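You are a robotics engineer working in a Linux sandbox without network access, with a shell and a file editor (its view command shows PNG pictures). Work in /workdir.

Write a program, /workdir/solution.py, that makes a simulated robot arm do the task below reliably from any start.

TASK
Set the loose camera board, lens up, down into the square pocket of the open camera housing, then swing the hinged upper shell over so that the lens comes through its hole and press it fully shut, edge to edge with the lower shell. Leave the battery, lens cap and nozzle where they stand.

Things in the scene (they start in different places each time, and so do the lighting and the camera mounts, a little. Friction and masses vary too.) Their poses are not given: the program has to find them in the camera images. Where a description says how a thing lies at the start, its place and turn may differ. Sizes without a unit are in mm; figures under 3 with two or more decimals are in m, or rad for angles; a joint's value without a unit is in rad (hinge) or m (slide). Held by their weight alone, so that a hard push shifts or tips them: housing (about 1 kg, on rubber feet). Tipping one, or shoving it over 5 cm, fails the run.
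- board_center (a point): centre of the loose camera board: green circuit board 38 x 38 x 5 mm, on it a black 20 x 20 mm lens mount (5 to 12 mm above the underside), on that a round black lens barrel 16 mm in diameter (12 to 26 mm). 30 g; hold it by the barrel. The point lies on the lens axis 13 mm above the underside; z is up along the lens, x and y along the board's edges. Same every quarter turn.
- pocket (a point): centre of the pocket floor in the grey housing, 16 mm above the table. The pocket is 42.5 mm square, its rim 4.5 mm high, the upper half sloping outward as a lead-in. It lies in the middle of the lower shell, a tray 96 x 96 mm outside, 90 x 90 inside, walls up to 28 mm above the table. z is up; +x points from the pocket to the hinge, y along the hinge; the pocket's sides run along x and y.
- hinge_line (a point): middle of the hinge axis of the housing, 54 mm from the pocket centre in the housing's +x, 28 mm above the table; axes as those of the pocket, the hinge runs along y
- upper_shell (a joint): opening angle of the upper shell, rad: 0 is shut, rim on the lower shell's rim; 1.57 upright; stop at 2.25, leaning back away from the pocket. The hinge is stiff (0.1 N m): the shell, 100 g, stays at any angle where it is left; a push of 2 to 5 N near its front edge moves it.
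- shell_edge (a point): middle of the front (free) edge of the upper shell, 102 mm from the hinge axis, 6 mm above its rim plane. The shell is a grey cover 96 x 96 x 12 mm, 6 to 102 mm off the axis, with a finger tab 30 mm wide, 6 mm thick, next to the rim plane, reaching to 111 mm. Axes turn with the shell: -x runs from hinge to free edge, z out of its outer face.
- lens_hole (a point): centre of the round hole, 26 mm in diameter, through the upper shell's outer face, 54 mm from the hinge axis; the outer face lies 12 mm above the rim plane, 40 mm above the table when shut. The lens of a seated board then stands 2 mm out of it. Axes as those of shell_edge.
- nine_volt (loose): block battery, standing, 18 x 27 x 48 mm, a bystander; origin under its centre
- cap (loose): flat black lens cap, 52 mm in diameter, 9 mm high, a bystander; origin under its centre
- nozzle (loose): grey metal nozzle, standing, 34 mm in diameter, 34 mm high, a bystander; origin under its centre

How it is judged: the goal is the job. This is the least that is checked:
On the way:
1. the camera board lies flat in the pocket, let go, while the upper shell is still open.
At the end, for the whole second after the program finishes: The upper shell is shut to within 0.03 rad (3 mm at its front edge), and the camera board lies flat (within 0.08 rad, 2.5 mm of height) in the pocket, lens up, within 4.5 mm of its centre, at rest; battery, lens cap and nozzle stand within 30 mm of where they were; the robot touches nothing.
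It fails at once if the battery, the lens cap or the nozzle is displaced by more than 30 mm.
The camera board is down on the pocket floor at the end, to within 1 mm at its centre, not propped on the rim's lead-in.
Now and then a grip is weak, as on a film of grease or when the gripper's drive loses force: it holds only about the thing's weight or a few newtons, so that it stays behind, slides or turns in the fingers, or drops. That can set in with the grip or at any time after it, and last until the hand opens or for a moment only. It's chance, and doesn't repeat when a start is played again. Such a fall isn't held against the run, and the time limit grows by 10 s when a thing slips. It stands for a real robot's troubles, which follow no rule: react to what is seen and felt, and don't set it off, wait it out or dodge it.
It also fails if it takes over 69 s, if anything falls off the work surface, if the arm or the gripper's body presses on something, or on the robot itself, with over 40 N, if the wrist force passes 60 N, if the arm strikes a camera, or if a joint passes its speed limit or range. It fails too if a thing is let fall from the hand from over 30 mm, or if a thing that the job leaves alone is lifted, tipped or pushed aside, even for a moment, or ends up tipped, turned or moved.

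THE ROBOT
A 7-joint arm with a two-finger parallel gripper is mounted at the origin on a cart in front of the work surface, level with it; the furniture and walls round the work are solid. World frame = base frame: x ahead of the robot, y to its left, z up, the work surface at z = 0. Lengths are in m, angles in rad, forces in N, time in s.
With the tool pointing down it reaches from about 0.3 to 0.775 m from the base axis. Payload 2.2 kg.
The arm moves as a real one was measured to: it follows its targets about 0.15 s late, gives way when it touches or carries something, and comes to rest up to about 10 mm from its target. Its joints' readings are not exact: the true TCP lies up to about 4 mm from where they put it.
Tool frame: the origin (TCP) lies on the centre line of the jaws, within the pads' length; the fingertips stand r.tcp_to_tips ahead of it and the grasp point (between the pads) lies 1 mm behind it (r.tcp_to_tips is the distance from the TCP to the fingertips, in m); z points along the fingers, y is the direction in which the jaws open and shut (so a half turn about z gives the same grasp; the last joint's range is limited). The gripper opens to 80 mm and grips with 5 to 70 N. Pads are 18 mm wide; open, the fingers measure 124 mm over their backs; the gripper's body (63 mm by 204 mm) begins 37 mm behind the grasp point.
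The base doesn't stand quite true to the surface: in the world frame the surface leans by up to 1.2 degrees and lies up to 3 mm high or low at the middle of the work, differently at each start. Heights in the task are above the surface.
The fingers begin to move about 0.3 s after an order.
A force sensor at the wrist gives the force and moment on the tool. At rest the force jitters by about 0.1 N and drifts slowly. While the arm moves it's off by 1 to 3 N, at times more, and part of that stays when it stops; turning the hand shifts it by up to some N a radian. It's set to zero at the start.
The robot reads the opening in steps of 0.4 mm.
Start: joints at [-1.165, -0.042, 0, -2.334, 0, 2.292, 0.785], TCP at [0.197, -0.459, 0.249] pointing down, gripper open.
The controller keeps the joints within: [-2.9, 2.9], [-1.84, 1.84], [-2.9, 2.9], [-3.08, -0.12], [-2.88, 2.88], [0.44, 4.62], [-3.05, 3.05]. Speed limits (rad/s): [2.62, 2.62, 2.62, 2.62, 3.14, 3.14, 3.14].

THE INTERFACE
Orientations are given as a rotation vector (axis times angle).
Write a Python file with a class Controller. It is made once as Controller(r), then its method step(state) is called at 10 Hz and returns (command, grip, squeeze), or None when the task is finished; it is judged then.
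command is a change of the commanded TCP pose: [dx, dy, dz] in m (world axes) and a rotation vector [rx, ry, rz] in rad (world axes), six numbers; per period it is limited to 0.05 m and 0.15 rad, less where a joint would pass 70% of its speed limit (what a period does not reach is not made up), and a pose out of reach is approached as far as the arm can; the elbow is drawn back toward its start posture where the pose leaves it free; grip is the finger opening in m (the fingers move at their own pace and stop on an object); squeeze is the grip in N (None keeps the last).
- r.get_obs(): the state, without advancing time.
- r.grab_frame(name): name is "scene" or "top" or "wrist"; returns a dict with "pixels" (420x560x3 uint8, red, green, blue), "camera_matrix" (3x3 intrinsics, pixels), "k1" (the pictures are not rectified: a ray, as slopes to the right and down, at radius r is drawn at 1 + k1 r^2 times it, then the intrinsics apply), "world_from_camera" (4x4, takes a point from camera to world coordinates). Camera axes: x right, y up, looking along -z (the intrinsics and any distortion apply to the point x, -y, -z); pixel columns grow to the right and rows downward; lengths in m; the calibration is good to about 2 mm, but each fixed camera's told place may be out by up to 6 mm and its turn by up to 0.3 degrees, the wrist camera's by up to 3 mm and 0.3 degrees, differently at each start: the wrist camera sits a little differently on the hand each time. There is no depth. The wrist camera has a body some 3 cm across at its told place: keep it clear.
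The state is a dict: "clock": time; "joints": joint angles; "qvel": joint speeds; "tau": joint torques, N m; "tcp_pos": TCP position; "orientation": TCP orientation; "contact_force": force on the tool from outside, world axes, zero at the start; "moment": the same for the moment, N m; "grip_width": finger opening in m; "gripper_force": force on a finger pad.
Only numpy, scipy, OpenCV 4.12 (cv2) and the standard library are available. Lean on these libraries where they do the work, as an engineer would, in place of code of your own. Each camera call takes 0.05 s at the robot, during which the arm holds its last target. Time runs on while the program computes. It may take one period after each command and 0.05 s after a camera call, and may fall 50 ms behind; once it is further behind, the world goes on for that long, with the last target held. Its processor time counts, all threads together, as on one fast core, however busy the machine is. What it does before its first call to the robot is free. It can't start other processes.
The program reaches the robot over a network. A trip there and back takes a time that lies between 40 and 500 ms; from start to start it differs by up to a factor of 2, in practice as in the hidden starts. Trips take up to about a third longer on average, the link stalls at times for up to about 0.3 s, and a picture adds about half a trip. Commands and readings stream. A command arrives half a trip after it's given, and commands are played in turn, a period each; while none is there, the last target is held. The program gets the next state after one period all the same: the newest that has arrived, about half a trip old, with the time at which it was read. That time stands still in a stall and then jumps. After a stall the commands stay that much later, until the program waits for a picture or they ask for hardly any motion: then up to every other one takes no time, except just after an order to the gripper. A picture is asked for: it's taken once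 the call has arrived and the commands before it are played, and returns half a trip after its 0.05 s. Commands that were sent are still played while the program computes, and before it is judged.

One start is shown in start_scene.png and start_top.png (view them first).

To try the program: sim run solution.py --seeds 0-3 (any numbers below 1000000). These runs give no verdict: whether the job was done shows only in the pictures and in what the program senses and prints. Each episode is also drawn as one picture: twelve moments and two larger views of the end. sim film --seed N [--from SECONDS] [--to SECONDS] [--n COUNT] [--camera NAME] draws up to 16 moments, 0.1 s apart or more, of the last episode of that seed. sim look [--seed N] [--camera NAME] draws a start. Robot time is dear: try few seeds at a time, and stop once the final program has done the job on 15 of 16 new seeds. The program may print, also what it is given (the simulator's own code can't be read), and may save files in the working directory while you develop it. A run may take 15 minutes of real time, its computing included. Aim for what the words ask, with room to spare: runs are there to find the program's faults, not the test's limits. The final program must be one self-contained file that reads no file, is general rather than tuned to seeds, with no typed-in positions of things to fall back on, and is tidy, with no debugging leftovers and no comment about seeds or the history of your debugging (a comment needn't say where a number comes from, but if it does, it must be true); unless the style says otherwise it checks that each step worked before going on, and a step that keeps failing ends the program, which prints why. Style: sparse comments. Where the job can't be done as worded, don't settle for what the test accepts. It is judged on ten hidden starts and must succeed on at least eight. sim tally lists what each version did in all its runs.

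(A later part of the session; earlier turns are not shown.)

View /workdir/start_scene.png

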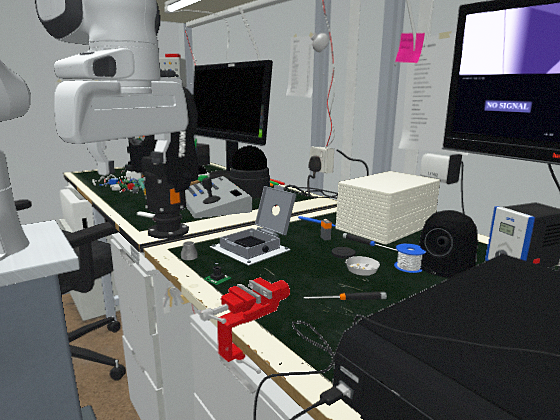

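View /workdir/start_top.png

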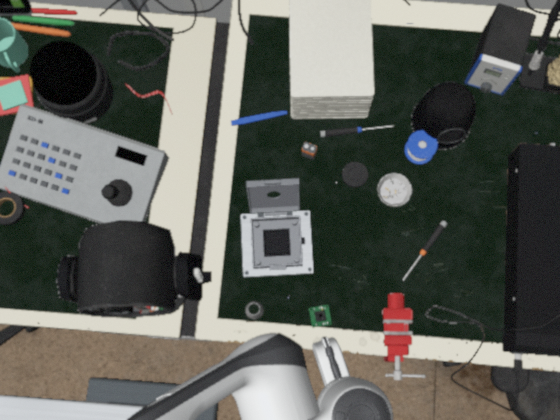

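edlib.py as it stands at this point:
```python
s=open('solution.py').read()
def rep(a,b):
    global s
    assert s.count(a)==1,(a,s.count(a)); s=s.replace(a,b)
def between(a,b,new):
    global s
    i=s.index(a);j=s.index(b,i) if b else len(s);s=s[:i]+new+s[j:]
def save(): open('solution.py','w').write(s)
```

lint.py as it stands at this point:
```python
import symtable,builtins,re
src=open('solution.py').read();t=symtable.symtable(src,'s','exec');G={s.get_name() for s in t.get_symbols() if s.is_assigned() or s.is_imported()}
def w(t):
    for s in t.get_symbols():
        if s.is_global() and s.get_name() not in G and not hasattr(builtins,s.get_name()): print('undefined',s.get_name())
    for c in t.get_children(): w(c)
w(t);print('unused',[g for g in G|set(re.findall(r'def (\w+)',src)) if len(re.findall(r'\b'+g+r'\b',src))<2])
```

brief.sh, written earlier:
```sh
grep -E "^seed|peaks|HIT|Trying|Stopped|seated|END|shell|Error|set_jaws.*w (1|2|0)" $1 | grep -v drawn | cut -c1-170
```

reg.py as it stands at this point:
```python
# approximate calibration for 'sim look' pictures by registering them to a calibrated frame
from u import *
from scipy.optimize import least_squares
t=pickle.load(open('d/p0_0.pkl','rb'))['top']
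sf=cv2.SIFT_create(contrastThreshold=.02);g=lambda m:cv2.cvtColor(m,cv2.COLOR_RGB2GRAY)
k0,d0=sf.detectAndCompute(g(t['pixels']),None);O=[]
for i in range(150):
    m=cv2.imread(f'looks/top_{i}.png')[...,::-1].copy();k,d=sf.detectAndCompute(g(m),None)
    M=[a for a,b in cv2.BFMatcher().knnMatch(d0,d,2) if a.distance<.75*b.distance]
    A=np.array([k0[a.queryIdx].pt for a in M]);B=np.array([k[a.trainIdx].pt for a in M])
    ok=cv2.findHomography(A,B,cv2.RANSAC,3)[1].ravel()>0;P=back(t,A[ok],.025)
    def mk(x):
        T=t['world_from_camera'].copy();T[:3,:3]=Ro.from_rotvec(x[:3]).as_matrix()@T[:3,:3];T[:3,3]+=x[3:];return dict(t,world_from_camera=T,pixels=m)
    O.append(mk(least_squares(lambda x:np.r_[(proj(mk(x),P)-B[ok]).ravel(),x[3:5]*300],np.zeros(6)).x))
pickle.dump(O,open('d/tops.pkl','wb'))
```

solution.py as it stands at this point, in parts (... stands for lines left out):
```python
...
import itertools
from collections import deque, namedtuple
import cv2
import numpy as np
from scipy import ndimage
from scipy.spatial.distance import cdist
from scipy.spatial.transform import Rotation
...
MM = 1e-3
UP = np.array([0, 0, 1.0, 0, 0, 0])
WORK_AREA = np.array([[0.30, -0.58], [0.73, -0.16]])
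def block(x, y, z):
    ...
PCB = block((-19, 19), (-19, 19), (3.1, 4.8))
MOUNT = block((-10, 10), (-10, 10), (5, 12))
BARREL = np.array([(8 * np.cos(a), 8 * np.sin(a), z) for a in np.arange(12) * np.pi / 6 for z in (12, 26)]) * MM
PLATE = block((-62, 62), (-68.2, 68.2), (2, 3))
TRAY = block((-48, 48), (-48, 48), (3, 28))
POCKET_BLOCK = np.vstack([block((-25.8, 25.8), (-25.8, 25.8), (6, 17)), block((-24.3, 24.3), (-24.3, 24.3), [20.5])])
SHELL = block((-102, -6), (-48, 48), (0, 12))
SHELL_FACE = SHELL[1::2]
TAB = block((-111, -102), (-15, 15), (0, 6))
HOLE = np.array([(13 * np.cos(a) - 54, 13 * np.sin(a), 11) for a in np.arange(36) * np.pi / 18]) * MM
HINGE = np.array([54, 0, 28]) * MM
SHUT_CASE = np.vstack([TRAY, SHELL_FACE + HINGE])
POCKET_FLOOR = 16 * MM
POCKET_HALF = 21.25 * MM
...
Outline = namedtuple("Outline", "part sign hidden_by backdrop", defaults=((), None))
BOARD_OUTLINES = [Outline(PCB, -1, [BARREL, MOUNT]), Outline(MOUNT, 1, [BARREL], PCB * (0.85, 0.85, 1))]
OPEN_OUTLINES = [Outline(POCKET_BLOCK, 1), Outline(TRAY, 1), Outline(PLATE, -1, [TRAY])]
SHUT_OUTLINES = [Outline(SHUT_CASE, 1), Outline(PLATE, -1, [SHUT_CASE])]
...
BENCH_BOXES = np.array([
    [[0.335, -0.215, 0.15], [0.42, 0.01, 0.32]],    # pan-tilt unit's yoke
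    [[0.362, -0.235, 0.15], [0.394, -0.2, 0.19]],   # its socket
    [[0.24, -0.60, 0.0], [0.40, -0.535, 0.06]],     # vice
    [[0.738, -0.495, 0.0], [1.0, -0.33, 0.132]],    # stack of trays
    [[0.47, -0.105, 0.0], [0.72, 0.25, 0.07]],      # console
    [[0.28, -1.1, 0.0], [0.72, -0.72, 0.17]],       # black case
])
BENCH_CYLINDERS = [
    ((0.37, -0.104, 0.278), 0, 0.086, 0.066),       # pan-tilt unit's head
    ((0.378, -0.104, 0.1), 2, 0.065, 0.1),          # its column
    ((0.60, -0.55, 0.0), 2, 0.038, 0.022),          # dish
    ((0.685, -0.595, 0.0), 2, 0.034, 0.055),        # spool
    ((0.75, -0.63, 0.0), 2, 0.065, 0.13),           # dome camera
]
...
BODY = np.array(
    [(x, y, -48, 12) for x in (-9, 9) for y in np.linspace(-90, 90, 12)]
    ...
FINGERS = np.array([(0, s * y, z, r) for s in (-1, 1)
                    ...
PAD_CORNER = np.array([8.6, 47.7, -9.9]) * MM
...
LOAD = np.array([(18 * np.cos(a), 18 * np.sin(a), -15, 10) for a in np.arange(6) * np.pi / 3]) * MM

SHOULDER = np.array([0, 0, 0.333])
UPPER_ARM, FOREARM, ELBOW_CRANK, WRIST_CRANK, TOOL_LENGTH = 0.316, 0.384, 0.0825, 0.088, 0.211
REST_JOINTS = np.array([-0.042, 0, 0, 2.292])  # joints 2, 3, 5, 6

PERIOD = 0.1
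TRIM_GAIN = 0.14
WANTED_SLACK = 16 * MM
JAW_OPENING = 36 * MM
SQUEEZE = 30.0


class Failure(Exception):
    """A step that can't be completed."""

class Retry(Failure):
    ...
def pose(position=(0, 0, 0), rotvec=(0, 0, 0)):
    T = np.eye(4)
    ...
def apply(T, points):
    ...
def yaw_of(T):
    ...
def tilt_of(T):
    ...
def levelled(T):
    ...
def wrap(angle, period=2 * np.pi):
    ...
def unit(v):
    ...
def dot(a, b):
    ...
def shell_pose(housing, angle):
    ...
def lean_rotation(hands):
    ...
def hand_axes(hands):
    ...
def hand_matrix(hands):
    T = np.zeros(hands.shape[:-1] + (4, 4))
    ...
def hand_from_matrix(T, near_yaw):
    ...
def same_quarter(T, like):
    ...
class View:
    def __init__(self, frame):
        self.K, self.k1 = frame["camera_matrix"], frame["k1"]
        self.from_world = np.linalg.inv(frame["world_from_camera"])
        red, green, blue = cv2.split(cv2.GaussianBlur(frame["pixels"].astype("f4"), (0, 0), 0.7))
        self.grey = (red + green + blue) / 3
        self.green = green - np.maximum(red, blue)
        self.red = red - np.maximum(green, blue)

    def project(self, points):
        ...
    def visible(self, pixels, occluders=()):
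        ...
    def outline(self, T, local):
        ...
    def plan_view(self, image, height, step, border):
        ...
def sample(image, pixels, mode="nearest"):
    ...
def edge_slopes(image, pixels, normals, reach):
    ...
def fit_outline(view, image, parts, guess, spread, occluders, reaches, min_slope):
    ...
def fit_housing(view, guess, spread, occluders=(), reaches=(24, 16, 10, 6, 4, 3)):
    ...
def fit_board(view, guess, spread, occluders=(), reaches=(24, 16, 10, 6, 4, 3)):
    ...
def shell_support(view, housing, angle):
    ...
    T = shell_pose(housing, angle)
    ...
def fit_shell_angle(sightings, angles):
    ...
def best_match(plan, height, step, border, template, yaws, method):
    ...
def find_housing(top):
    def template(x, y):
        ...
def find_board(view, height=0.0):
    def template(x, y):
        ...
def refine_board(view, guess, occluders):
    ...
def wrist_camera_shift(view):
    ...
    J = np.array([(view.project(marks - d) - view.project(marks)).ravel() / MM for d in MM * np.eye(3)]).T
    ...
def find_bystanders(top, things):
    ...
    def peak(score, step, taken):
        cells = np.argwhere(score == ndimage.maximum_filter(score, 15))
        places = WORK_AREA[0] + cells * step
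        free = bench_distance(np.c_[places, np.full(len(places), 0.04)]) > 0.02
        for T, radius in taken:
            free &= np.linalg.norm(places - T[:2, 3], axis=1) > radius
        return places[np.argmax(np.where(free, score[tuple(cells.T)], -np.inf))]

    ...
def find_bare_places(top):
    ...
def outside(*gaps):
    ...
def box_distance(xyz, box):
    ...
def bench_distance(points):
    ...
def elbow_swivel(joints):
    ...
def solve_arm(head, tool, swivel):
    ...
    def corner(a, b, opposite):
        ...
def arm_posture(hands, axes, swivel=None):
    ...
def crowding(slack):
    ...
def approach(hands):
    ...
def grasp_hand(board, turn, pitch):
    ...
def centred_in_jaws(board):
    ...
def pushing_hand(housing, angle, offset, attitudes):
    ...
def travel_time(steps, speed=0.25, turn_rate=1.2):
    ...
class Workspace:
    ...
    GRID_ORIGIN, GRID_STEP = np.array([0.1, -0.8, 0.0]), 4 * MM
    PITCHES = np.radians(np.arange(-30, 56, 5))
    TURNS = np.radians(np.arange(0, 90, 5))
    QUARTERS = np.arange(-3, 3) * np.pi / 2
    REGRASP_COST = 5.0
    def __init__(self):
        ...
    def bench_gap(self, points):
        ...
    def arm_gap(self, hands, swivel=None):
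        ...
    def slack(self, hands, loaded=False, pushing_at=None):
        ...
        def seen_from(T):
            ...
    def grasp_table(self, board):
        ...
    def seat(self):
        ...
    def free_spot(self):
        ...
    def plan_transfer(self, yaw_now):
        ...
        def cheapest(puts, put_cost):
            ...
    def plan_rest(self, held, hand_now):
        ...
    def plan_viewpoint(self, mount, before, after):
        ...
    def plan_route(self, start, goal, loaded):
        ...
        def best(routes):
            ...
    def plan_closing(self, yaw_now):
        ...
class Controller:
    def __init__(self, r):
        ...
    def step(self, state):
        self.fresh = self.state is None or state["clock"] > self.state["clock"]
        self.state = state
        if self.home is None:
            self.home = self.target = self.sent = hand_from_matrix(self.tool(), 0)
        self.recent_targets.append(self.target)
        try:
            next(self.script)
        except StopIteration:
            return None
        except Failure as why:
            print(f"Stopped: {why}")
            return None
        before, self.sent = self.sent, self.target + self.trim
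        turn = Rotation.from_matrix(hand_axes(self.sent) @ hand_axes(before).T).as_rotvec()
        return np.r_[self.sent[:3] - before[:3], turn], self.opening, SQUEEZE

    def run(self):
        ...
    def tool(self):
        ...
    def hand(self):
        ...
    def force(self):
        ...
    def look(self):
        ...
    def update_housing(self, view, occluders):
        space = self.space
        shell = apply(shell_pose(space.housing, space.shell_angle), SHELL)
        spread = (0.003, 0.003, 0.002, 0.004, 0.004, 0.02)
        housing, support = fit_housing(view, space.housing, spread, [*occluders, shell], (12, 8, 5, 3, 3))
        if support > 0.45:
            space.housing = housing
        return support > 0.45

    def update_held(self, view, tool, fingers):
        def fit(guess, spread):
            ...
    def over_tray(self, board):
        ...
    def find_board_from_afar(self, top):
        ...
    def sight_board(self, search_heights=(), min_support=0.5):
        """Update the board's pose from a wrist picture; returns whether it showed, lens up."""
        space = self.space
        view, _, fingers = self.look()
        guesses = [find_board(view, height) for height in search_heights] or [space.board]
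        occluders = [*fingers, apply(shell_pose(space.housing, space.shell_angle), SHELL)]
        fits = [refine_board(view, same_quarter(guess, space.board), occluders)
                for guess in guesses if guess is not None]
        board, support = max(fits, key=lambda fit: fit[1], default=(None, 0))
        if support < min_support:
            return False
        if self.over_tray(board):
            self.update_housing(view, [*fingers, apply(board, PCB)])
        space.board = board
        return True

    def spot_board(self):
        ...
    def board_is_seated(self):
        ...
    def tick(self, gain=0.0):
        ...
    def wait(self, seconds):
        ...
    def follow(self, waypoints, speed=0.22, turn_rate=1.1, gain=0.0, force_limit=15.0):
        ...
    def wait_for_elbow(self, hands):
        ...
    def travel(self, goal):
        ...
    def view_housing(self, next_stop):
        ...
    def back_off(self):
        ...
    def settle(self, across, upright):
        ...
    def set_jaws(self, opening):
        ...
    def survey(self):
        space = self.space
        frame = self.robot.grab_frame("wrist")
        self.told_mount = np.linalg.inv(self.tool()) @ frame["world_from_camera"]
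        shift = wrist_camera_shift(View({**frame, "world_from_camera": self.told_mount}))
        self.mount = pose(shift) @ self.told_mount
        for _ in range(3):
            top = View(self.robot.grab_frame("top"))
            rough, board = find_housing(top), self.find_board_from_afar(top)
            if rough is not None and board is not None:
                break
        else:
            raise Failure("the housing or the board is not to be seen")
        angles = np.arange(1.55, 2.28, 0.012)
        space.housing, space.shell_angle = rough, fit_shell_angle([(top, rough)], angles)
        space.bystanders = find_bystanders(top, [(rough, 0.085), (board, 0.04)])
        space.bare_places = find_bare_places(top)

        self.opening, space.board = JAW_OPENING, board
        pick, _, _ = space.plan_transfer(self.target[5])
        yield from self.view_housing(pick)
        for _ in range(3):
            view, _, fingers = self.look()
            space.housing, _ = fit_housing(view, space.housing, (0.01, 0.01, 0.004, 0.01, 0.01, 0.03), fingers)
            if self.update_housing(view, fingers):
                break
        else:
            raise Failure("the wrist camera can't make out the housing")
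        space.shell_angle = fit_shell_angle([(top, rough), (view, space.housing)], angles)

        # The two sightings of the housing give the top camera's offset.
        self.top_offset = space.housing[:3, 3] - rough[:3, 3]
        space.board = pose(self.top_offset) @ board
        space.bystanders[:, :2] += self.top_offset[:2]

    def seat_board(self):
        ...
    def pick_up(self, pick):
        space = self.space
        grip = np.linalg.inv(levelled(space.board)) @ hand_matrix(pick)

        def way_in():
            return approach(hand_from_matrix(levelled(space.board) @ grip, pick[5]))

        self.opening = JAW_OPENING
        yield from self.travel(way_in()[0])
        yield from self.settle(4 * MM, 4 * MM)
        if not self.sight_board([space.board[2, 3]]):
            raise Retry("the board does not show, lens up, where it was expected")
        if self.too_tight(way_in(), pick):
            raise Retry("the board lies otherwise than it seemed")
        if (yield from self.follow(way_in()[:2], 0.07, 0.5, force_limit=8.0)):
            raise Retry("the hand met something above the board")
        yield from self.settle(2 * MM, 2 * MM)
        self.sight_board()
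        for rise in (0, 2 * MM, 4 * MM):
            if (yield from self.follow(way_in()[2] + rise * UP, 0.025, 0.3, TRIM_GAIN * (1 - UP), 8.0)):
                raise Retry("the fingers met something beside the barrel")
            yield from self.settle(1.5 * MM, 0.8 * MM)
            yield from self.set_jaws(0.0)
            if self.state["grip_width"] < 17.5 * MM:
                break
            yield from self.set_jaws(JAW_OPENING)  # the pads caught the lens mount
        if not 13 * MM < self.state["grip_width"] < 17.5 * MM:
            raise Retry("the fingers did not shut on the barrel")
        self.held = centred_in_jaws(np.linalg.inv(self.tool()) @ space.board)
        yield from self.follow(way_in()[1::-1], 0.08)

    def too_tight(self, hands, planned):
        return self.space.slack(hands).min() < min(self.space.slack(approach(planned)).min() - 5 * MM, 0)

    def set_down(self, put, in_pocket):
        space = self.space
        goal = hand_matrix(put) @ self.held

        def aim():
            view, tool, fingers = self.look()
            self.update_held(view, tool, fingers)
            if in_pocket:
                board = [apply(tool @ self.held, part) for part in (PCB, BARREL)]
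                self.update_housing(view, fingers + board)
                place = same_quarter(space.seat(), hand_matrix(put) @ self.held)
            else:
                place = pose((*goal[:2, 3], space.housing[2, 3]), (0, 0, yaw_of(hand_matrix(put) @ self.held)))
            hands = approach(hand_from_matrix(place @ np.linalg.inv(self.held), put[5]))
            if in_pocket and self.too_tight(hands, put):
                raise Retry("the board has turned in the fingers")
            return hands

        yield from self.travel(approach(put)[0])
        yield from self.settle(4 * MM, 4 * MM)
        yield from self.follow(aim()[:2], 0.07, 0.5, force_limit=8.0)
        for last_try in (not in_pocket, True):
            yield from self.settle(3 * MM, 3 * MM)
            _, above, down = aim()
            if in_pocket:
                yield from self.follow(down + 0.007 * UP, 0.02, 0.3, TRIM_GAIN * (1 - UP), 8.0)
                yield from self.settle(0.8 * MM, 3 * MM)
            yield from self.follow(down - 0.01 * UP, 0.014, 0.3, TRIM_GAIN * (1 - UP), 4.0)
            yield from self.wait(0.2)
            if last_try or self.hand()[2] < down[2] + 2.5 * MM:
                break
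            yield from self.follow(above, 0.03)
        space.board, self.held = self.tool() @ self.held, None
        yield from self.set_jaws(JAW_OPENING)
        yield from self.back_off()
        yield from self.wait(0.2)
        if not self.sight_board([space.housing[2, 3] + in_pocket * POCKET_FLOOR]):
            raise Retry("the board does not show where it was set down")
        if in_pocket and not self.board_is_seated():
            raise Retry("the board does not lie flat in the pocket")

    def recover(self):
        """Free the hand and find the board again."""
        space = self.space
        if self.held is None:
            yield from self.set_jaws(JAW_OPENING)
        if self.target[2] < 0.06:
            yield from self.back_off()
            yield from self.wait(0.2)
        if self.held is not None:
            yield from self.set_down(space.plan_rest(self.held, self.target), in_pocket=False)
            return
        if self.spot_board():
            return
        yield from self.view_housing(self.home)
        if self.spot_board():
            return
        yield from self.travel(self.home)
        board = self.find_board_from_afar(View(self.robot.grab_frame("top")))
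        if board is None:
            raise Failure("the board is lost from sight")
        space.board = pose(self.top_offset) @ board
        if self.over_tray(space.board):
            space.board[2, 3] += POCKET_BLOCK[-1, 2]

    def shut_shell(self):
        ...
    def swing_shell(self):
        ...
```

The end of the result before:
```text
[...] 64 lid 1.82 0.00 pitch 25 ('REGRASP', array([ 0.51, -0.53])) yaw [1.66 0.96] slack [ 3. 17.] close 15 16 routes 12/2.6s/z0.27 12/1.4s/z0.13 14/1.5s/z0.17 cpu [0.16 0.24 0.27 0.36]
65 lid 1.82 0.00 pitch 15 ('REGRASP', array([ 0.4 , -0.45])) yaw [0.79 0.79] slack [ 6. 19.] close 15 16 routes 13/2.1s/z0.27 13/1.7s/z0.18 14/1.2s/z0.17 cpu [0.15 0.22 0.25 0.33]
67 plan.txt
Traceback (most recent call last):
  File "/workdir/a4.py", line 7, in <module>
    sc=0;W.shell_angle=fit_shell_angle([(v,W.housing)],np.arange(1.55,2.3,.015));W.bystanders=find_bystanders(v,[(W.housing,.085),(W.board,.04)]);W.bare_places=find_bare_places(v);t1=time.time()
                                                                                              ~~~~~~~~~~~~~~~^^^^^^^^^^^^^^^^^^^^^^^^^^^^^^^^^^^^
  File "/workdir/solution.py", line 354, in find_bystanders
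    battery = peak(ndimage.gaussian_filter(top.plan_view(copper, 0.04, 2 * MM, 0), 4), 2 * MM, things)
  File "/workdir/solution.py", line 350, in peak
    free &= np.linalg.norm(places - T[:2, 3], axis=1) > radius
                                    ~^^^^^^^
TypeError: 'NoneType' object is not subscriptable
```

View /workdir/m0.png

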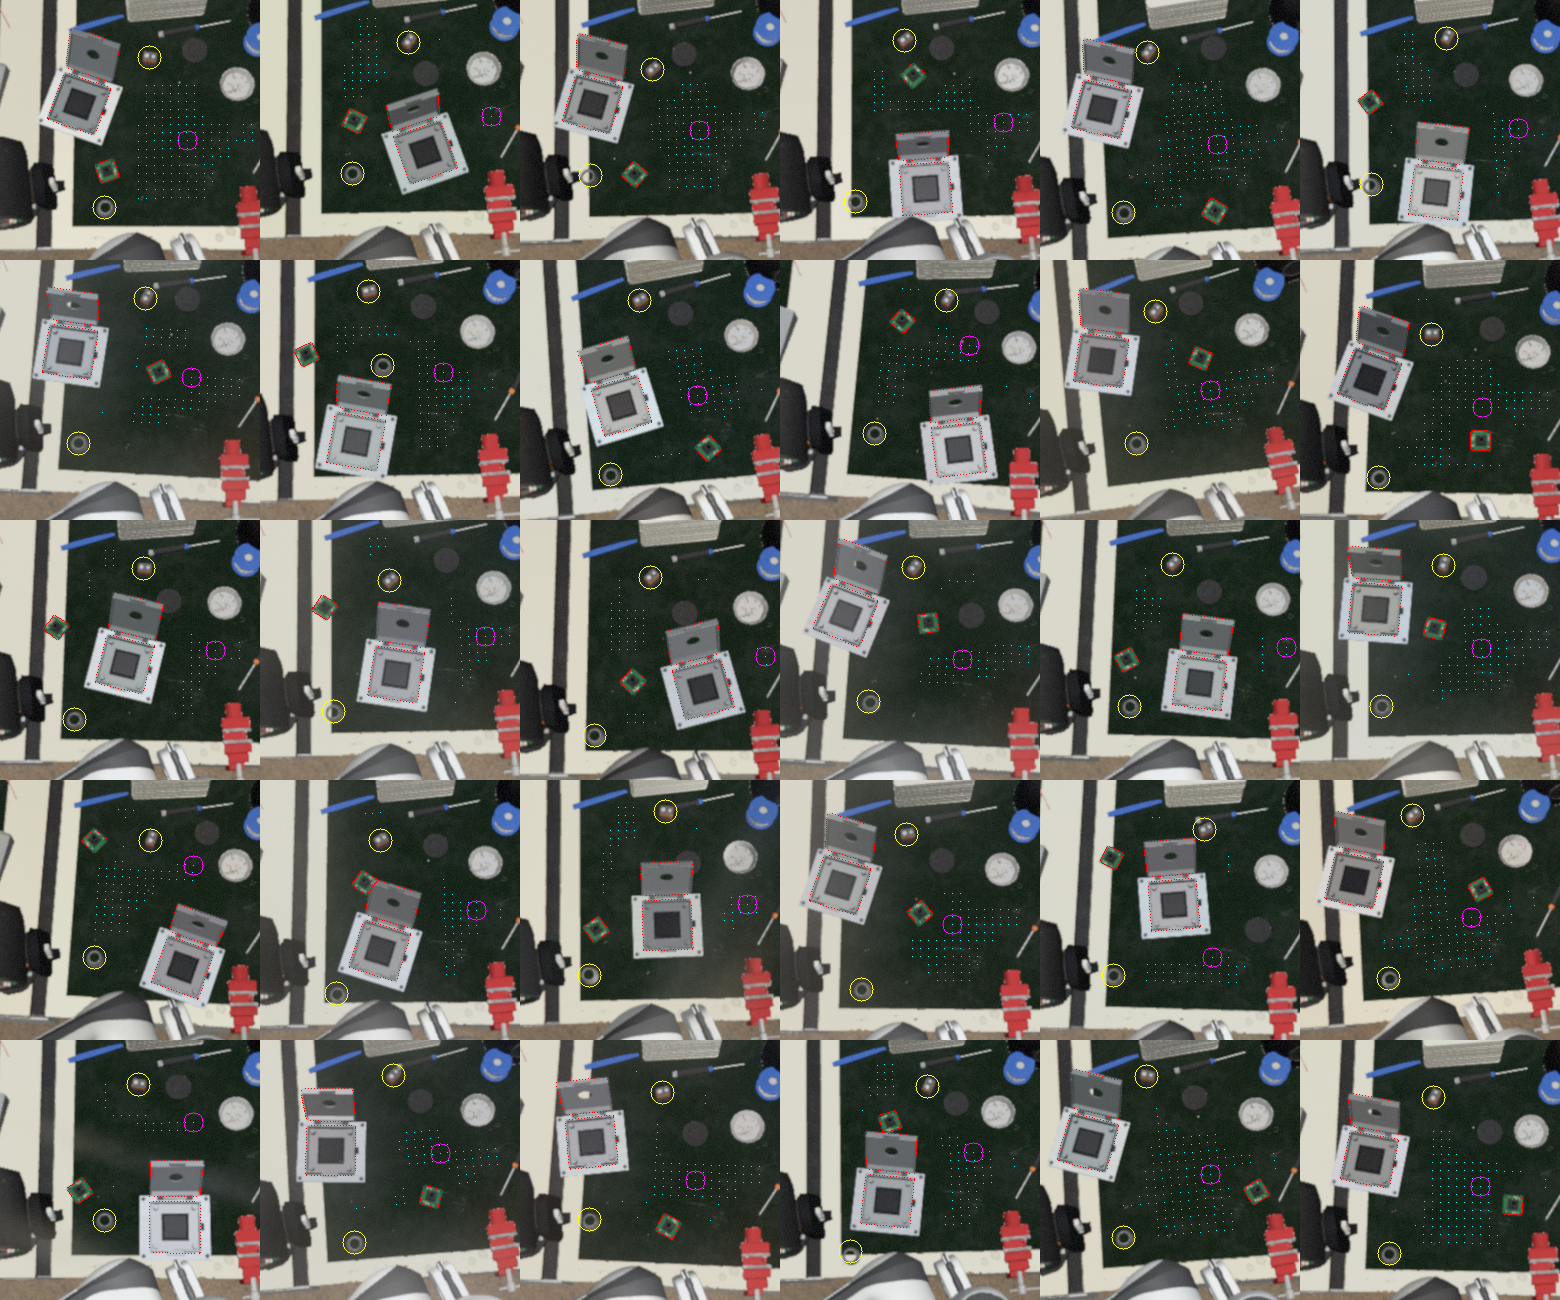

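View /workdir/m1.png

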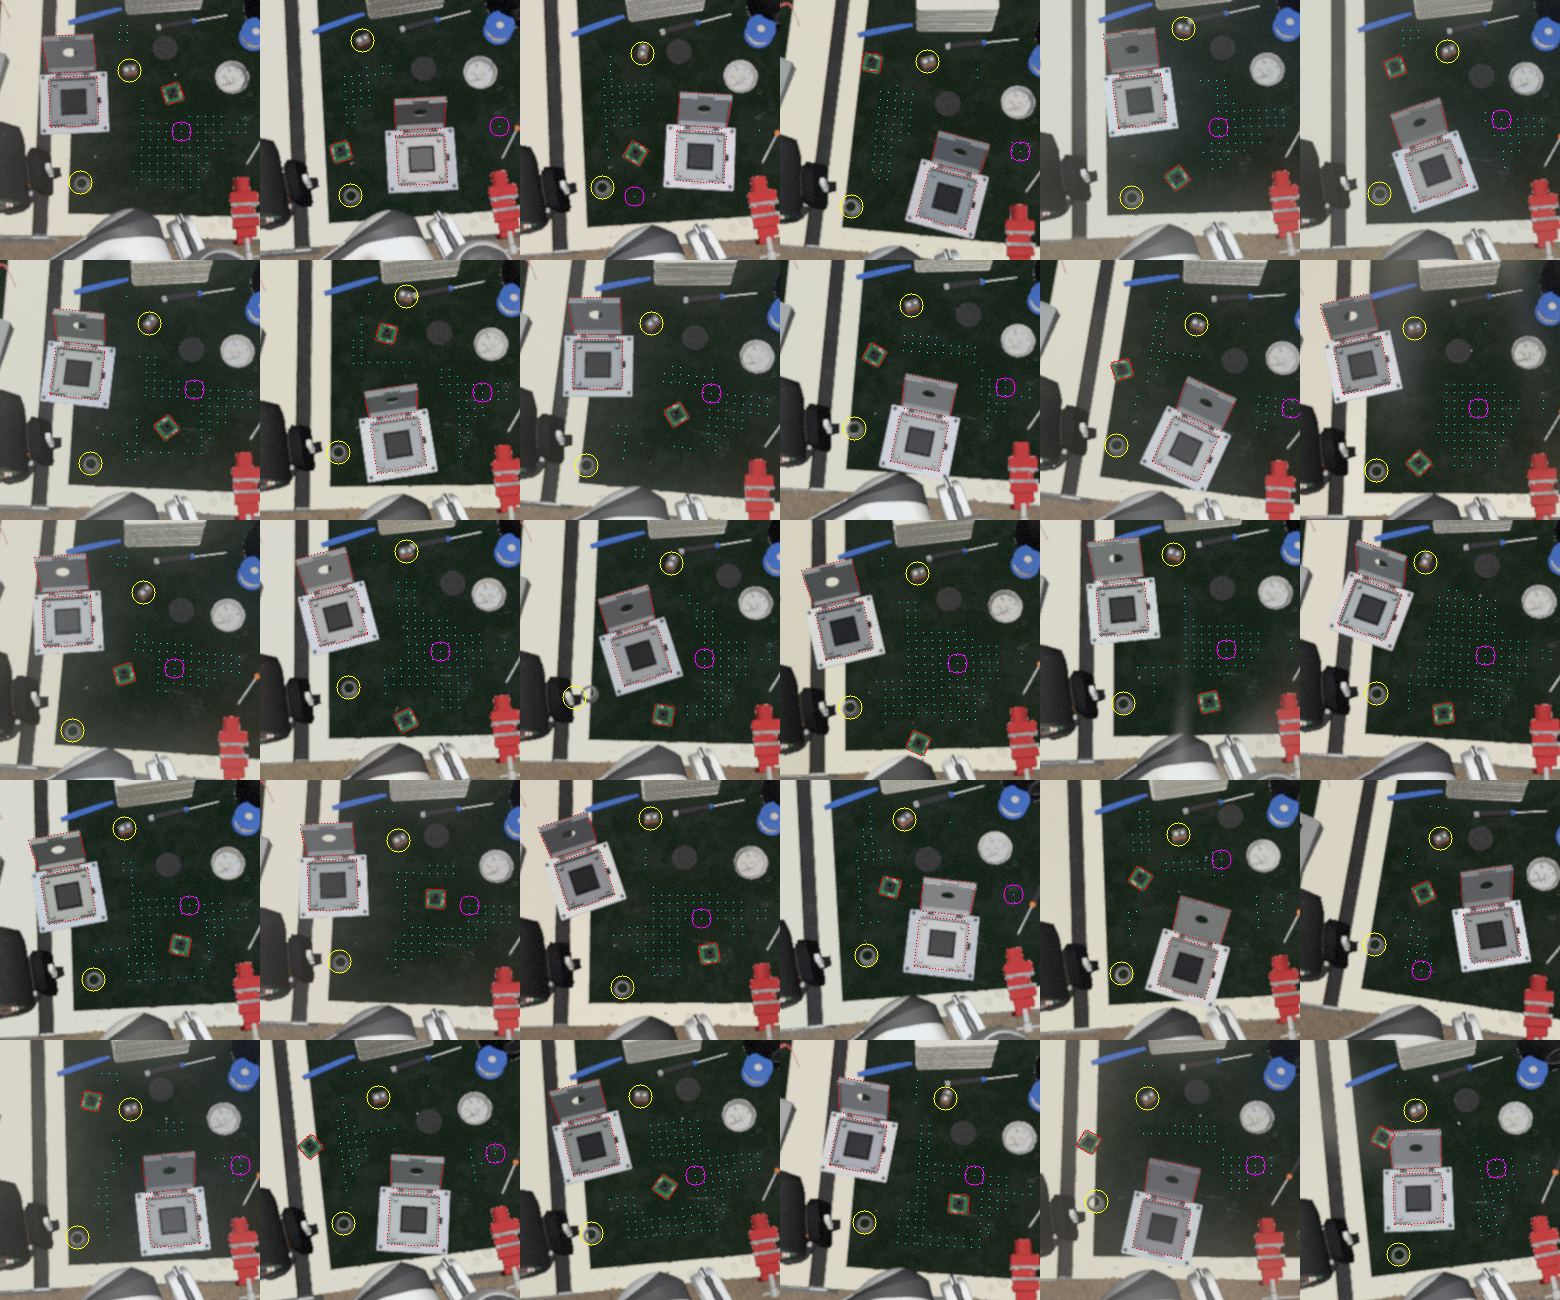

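```bash
cd /workdir; sed -i 's/^    sc=0;/    if W.board is None or W.housing is None: print(i,"no board");I.append(f["pixels"][100:360,160:420,::-1]);S.append(None);continue\n&/' a4.py;  OMP_NUM_THREADS=1 python3 a4.py > plan.txt; sed 's/close \[[^]]*\] \[[^]]*\]/close/' plan.txt | tail -n +67| grep -E "REGR|slack \[ ?-?[0-4]\.|slack \[-|slack \[[0-9 ]*\. +-?[0-4]\.|no |close -?[0-3] |close [0-9]+ -?[0-3] " | sed 's/cpu.*//'; wc -l plan.txt
```

View /workdir/m0.png

View /workdir/m1.png

```text
65 lid 1.82 0.00 pitch 15 ('REGRASP', array([ 0.4 , -0.45])) yaw [0.79 0.79] slack [ 6. 19.] close 15 16 routes 13/2.1s/z0.27 13/1.7s/z0.18 14/1.2s/z0.17 
66 no board
67 lid 2.09 0.00 pitch 30  yaw [2.36 0.64] slack [-3. 22.] close 22 13 routes 12/3.0s/z0.27 12/1.8s/z0.11 19/1.2s/z0.15 
100 lid 1.88 0.00 pitch 20 ('REGRASP', array([ 0.52, -0.45])) yaw [0.79 0.96] slack [17. 21.] close 15 12 routes 26/1.7s/z0.25 29/0.5s/z0.08 14/1.3s/z0.12 
101 lid 1.88 0.00 pitch 15 ('REGRASP', array([ 0.52, -0.48])) yaw [-1.31 -1.4 ] slack [ 7. 17.] close 18 15 routes 16/2.3s/z0.25 16/1.3s/z0.11 17/0.9s/z0.11 
103 lid 1.92 0.00 pitch 25  yaw [1.66 0.77] slack [ 4. 19.] close 18 13 routes 16/2.6s/z0.27 16/1.0s/z0.12 16/1.0s/z0.16 
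112 lid 2.01 0.00 pitch 20  yaw [1.05 2.28] slack [21.  4.] close 15 11 routes 64/1.9s/z0.25 14/1.4s/z0.10 14/0.9s/z0.16 
114 lid 1.83 0.00 pitch 15  yaw [-1.4  -2.83] slack [ 3. 13.] close 15 16 routes 2/1.7s/z0.25 2/1.5s/z0.18 14/0.9s/z0.17 
115 lid 1.94 0.00 pitch 25  yaw [2.09 0.92] slack [ 1. 21.] close 19 13 routes 13/2.7s/z0.27 13/1.2s/z0.14 16/1.1s/z0.16 
124 lid 1.91 0.00 pitch 20  yaw [1.75 0.95] slack [ 1. 15.] close 19 13 routes 13/2.7s/z0.27 13/1.2s/z0.16 16/1.0s/z0.16 
125 lid 1.85 0.00 pitch 0 ('REGRASP', array([ 0.52, -0.45])) yaw [-1.13 -1.05] slack [16. 18.] close 21 12 routes 22/1.1s/z0.25 22/0.5s/z0.08 20/1.4s/z0.17 
126 lid 1.85 0.00 pitch 0 ('REGRASP', array([ 0.52, -0.45])) yaw [-1.13 -1.57] slack [18. 18.] close 15 15 routes 29/1.0s/z0.25 27/0.6s/z0.08 13/1.6s/z0.17 
129 lid 1.89 0.00 pitch 10 ('REGRASP', array([ 0.52, -0.48])) yaw [-1.05 -1.05] slack [ 8. 19.] close 19 13 routes 10/2.0s/z0.25 10/0.7s/z0.08 18/1.7s/z0.16 
134 lid 1.91 0.00 pitch 20  yaw [1.92 0.8 ] slack [ 0. 20.] close 17 13 routes 13/2.6s/z0.27 13/1.3s/z0.16 17/1.0s/z0.16 
139 lid 2.03 0.00 pitch 20  yaw [2.62 2.32] slack [16.  4.] close 21 9 routes 28/3.2s/z0.25 15/1.0s/z0.10 15/0.9s/z0.16 
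147 lid 1.83 0.00 pitch 20  yaw [1.13 0.73] slack [ 1. 19.] close 19 11 routes 12/3.1s/z0.30 12/1.2s/z0.15 18/1.0s/z0.17 
149 lid 1.95 0.00 pitch 0 ('REGRASP', array([ 0.52, -0.45])) yaw [-1.57 -1.57] slack [17. 18.] close 14 12 routes 37/1.2s/z0.25 30/0.4s/z0.08 13/1.5s/z0.16 
151 plan.txt
```

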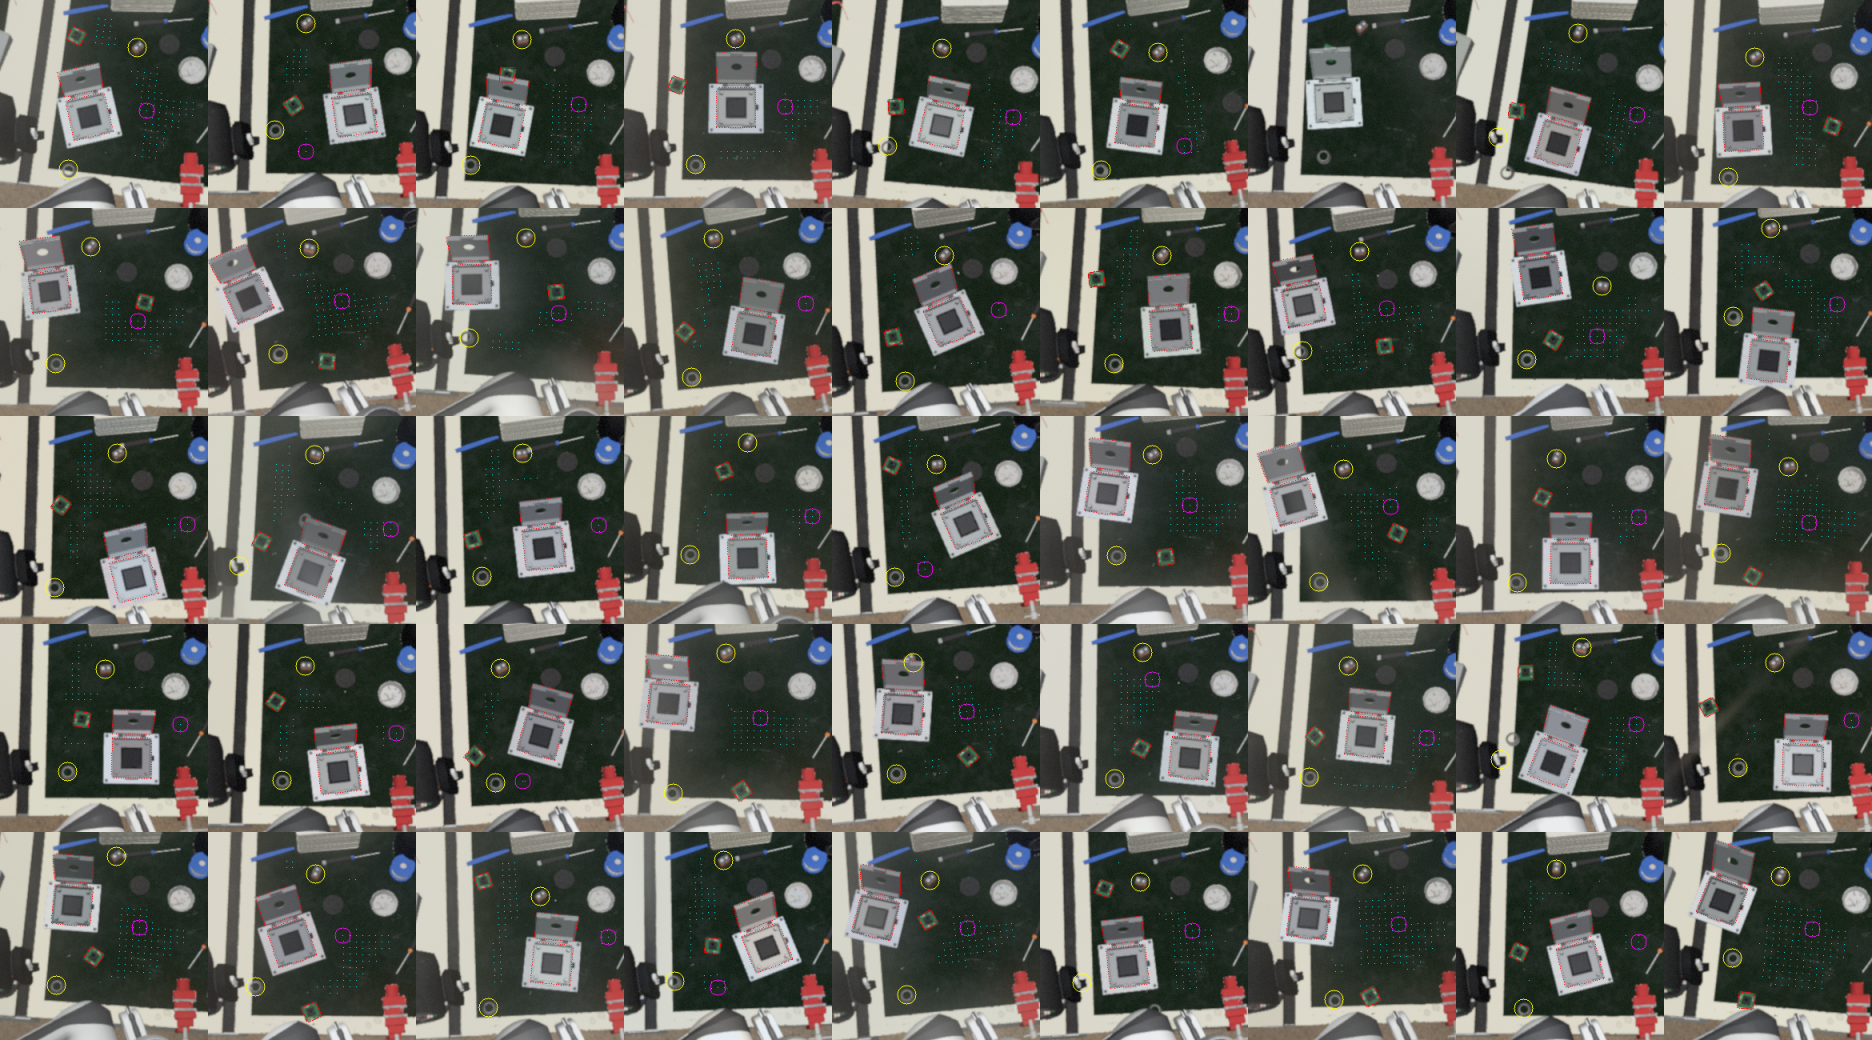

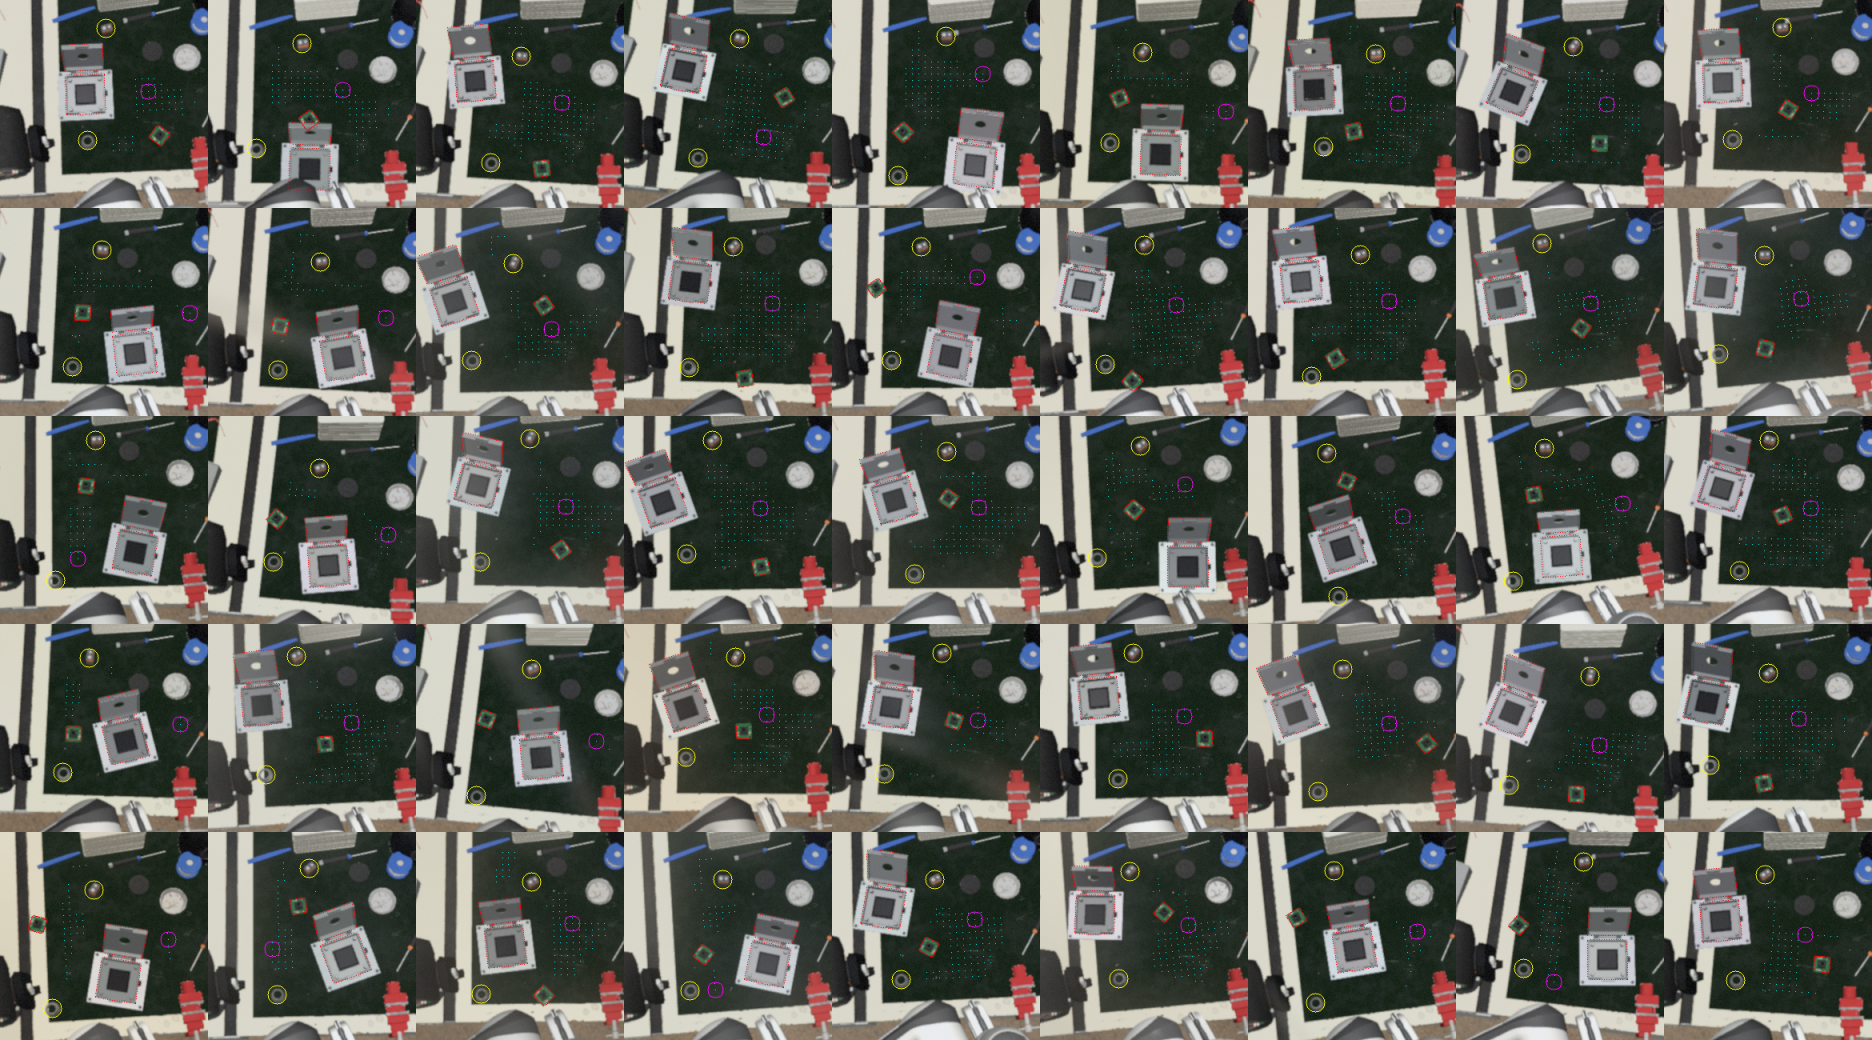

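```bash
cd /workdir; cat > ed11.py <<'E'
from edlib import *
rep("        free = bench_distance(np.c_[places, np.full(len(places), 0.04)]) > 0.02\n",
"""        points = np.c_[places, np.full(len(places), 0.04)]
        sight_lines = points + np.linspace(0, 0.25, 16)[:, None, None] * (top.eye - points)
        free = bench_distance(sight_lines).min(0) > 0.01
""")
rep('''        self.from_world = np''','''        self.eye = frame["world_from_camera"][:3, 3]
        self.from_world = np''')
rep("""        if self.home is None:
            self.home = self.target""","""        if self.target is None:
            self.target""")
rep("""        self.mount = pose(shift) @ self.told_mount
""","""        self.mount = pose(shift) @ self.told_mount

        # Turned aside like this, the arm hides none of the bench from the top camera.
        self.home = hand_from_matrix(pose(rotvec=(0, 0, -0.2)) @ hand_matrix(self.target), self.target[5])
        yield from self.follow(self.home)
""")
between("        space = self.space\n        goal = hand_matrix(put)","        space.board, self.held = self.tool()",'''        space = self.space
        yield from self.travel(approach(put)[0])
        yield from self.settle(4 * MM, 4 * MM)
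        if in_pocket:
            yield from self.insert(put)
        else:
            yield from self.follow(approach(put)[1], 0.07, force_limit=8.0)
            yield from self.follow(put - 0.02 * UP, 0.018, force_limit=4.0)
''')
rep("    def recover(",'''    def insert(self, put):
        def aim():
            view, tool, fingers = self.look()
            self.update_held(view, tool, fingers)
            self.update_housing(view, fingers + [apply(tool @ self.held, part) for part in (PCB, BARREL)])
            seat = same_quarter(self.space.seat(), hand_matrix(put) @ self.held)
            hands = approach(hand_from_matrix(seat @ np.linalg.inv(self.held), put[5]))
            if self.too_tight(hands, put):
                raise Retry("the board has turned in the fingers")
            return hands

        yield from self.follow(aim()[:2], 0.07, 0.5, force_limit=8.0)
        for last_try in (False, True):
            yield from self.settle(3 * MM, 3 * MM)
            _, above, down = aim()
            if not (yield from self.follow(down + 0.007 * UP, 0.02, 0.3, LEVEL_TRIM, 5.0)):
                yield from self.settle(0.8 * MM, 3 * MM)
                yield from self.follow(down - 0.01 * UP, 0.014, 0.3, LEVEL_TRIM, 4.0)
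            yield from self.wait(0.2)
            if last_try or self.hand()[2] < down[2] + 2.5 * MM:
                return
            yield from self.follow(above, 0.03)

    def recover(''')
rep("TRIM_GAIN * (1 - UP), 8.0","LEVEL_TRIM, 8.0")
rep("TRIM_GAIN = 0.14\n","TRIM_GAIN = 0.14\nLEVEL_TRIM = TRIM_GAIN * (1 - UP)\n")
rep("        space.board, self.held = self.tool() @ self.held, None\n","        space.board, self.held = self.tool() @ self.held, None\n")
rep("if not self.sight_board([space.housing[2, 3] + in_pocket * POCKET_FLOOR]):","if not self.sight_board([(space.seat() if in_pocket else space.board)[2, 3]]):")
rep(".min() - 5 * MM, 0)",".min() - 5 * MM, -2 * MM)")
save()
E
python3 ed11.py; python3 lint.py; python3 -c "
from solution import *
import pickle
for i,(f,s) in enumerate(zip(pickle.load(open('d/tops.pkl','rb')),pickle.load(open('d/S.pkl','rb')))):
  if s:
    b=find_bystanders(View(f),[(s[0],.085),(s[1],.04)])
    if abs(b-s[3]).max()>.003: print(i,s[3][:,:2].round(3).tolist(),b[:,:2].round(3).tolist())
";  cat solution.py dbg_tail.py > dev.py; sim run dev.py --seeds 1,66,67,106 > o.txt; sh brief.sh o.txt; grep drawn o.txt
```

```text
unused ['Controller']
44 [[0.675, -0.382], [0.403, -0.2]] [[0.675, -0.382], [0.412, -0.235]]
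67 [[0.691, -0.358], [0.402, -0.199]] [[0.691, -0.358], [0.328, -0.235]]
79 [[0.685, -0.374], [0.405, -0.199]] [[0.685, -0.374], [0.309, -0.443]]
94 [[0.694, -0.391], [0.405, -0.202]] [[0.694, -0.391], [0.316, -0.452]]
101 [[0.65, -0.36], [0.405, -0.205]] [[0.65, -0.36], [0.309, -0.434]]
seed 1: ran (51.41 s, 1.73 s of it while the program computed)
  peaks (forces smoothed over 0.04 s; joint_speed as a share of its limit): {'wrist_N': 16.56, 'joint_speed': 0.42}
        shell 1.838 ratio 0.82
        shell 1.814 ratio 0.60
    15.0 set_jaws 1.1s  [ 503. -295.   27.] [ 10.  44. 168.] err [-1.3 -0.3 -0.6  1.6 -1.4 -4.6] F [0.1 2.  2.1] w 15.9
    Trying again: the board slipped out of the fingers
    26.0 set_jaws 0.9s  [ 502. -300.   27.] [  6.  45. 173.] err [-0.2 -0.2 -0.4  4.  -7.4  4.3] F [-1.4  1.1  1.1] w 15.1
    36.3 follow 1.3s HIT [ 437. -433.   39.] [ 27. -34.  38.] err [ 0.2  0.   4.2 -4.7  0.5  8.4] F [-2.   2.3  4.8] w 15.1
    46.6 follow 1.5s HIT [ 408. -442.   39.] [ 0.  0. 41.] err [ -2.3  -0.8  12.4  -6.   25.1 -11.2] F [-2.8  4.3 10.7] w 0.4
        shell 0.015 ratio 0.87
    The board is seated and the shell is shut.
    END 16 min arm gap (-3, 25.325) q7 2.69 shift [1.  1.6 0.6]
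seed 66: stopped at 69.00 s: out of time (69.0 s, 2.17 s of it while the program computed)
  peaks (forces smoothed over 0.04 s; joint_speed as a share of its limit): {'wrist_N': 1.75, 'joint_speed': 0.51}
        shell 2.066 ratio 0.87
        shell 2.054 ratio 0.71
    Trying again: the board does not show, lens up, where it was expected
    Trying again: the board does not show, lens up, where it was expected
    Trying again: the board does not show, lens up, where it was expected
    Trying again: the board does not show, lens up, where it was expected
    Trying again: the board does not show, lens up, where it was expected
    END 15 min arm gap (24, 23.3583) q7 2.71 shift [-0.1  2.  -0.9]
seed 67: ran (36.81 s, 1.45 s of it while the program computed)
  peaks (forces smoothed over 0.04 s; joint_speed as a share of its limit): {'wrist_N': 15.41, 'joint_speed': 0.55}
        shell 2.078 ratio 0.78
        shell 2.054 ratio 0.72
    12.7 set_jaws 0.9s  [ 474. -234.   26.] [ 19.  23. 140.] err [-0.9  0.5  0.4  0.2  4.4 -5.7] F [ 0.9 -1.4  0. ] w 15.1
    22.0 follow 1.1s HIT [ 407. -348.   41.] [ 18. -24.  37.] err [ -0.2   0.3   1.1  -0.4  -4.8 -14.8] F [-0.8 -1.   3.2] w 15.1
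    32.1 follow 1.5s HIT [ 372. -373.   41.] [20.  0. -8.] err [ -3.   -1.9  12.3 -28.2  13.   -9.6] F [-2.3 -0.4 10.5] w 0.4
        shell 0.015 ratio 0.85
    The board is seated and the shell is shut.
    END 14 min arm gap (-5, 11.7583) q7 2.34 shift [ 1.9 -1.9 -0.8]
seed 106: ran (35.77 s, 1.41 s of it while the program computed)
  peaks (forces smoothed over 0.04 s; joint_speed as a share of its limit): {'wrist_N': 15.09, 'joint_speed': 0.51}
        shell 1.802 ratio 0.77
        shell 1.802 ratio 0.55
    11.9 set_jaws 0.9s  [ 472. -367.   25.] [ 14.  21. -33.] err [-0.2  0.1  0.1  0.1  3.   7. ] F [-0.4 -0.2  0.8] w 15.1
    20.8 follow 1.4s HIT [ 357. -370.   34.] [  11.  -23. -157.] err [-0.1 -0.2  4.9  4.4 -4.7 -8.5] F [ 0.3 -0.2  4.5] w 15.1
    31.1 follow 1.5s HIT [ 327. -370.   39.] [  19.    0. -136.] err [ -3.5  -1.5  11.1 -21.5  16.9  -2.5] F [-0.9  0.   9.8] w 0.4
        shell 0.000 ratio 0.39
    The board is seated and the shell is shut.
    END 13 min arm gap (25, 10.3833) q7 2.62 shift [-0.3 -0.7  0.8]
seed 1 drawn, picture: /workdir/pics/film_23_1.png
seed 66 drawn, picture: /workdir/pics/film_23_66.png
seed 67 drawn, picture: /workdir/pics/film_23_67.png
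seed 106 drawn, picture: /workdir/pics/film_23_106.png
```

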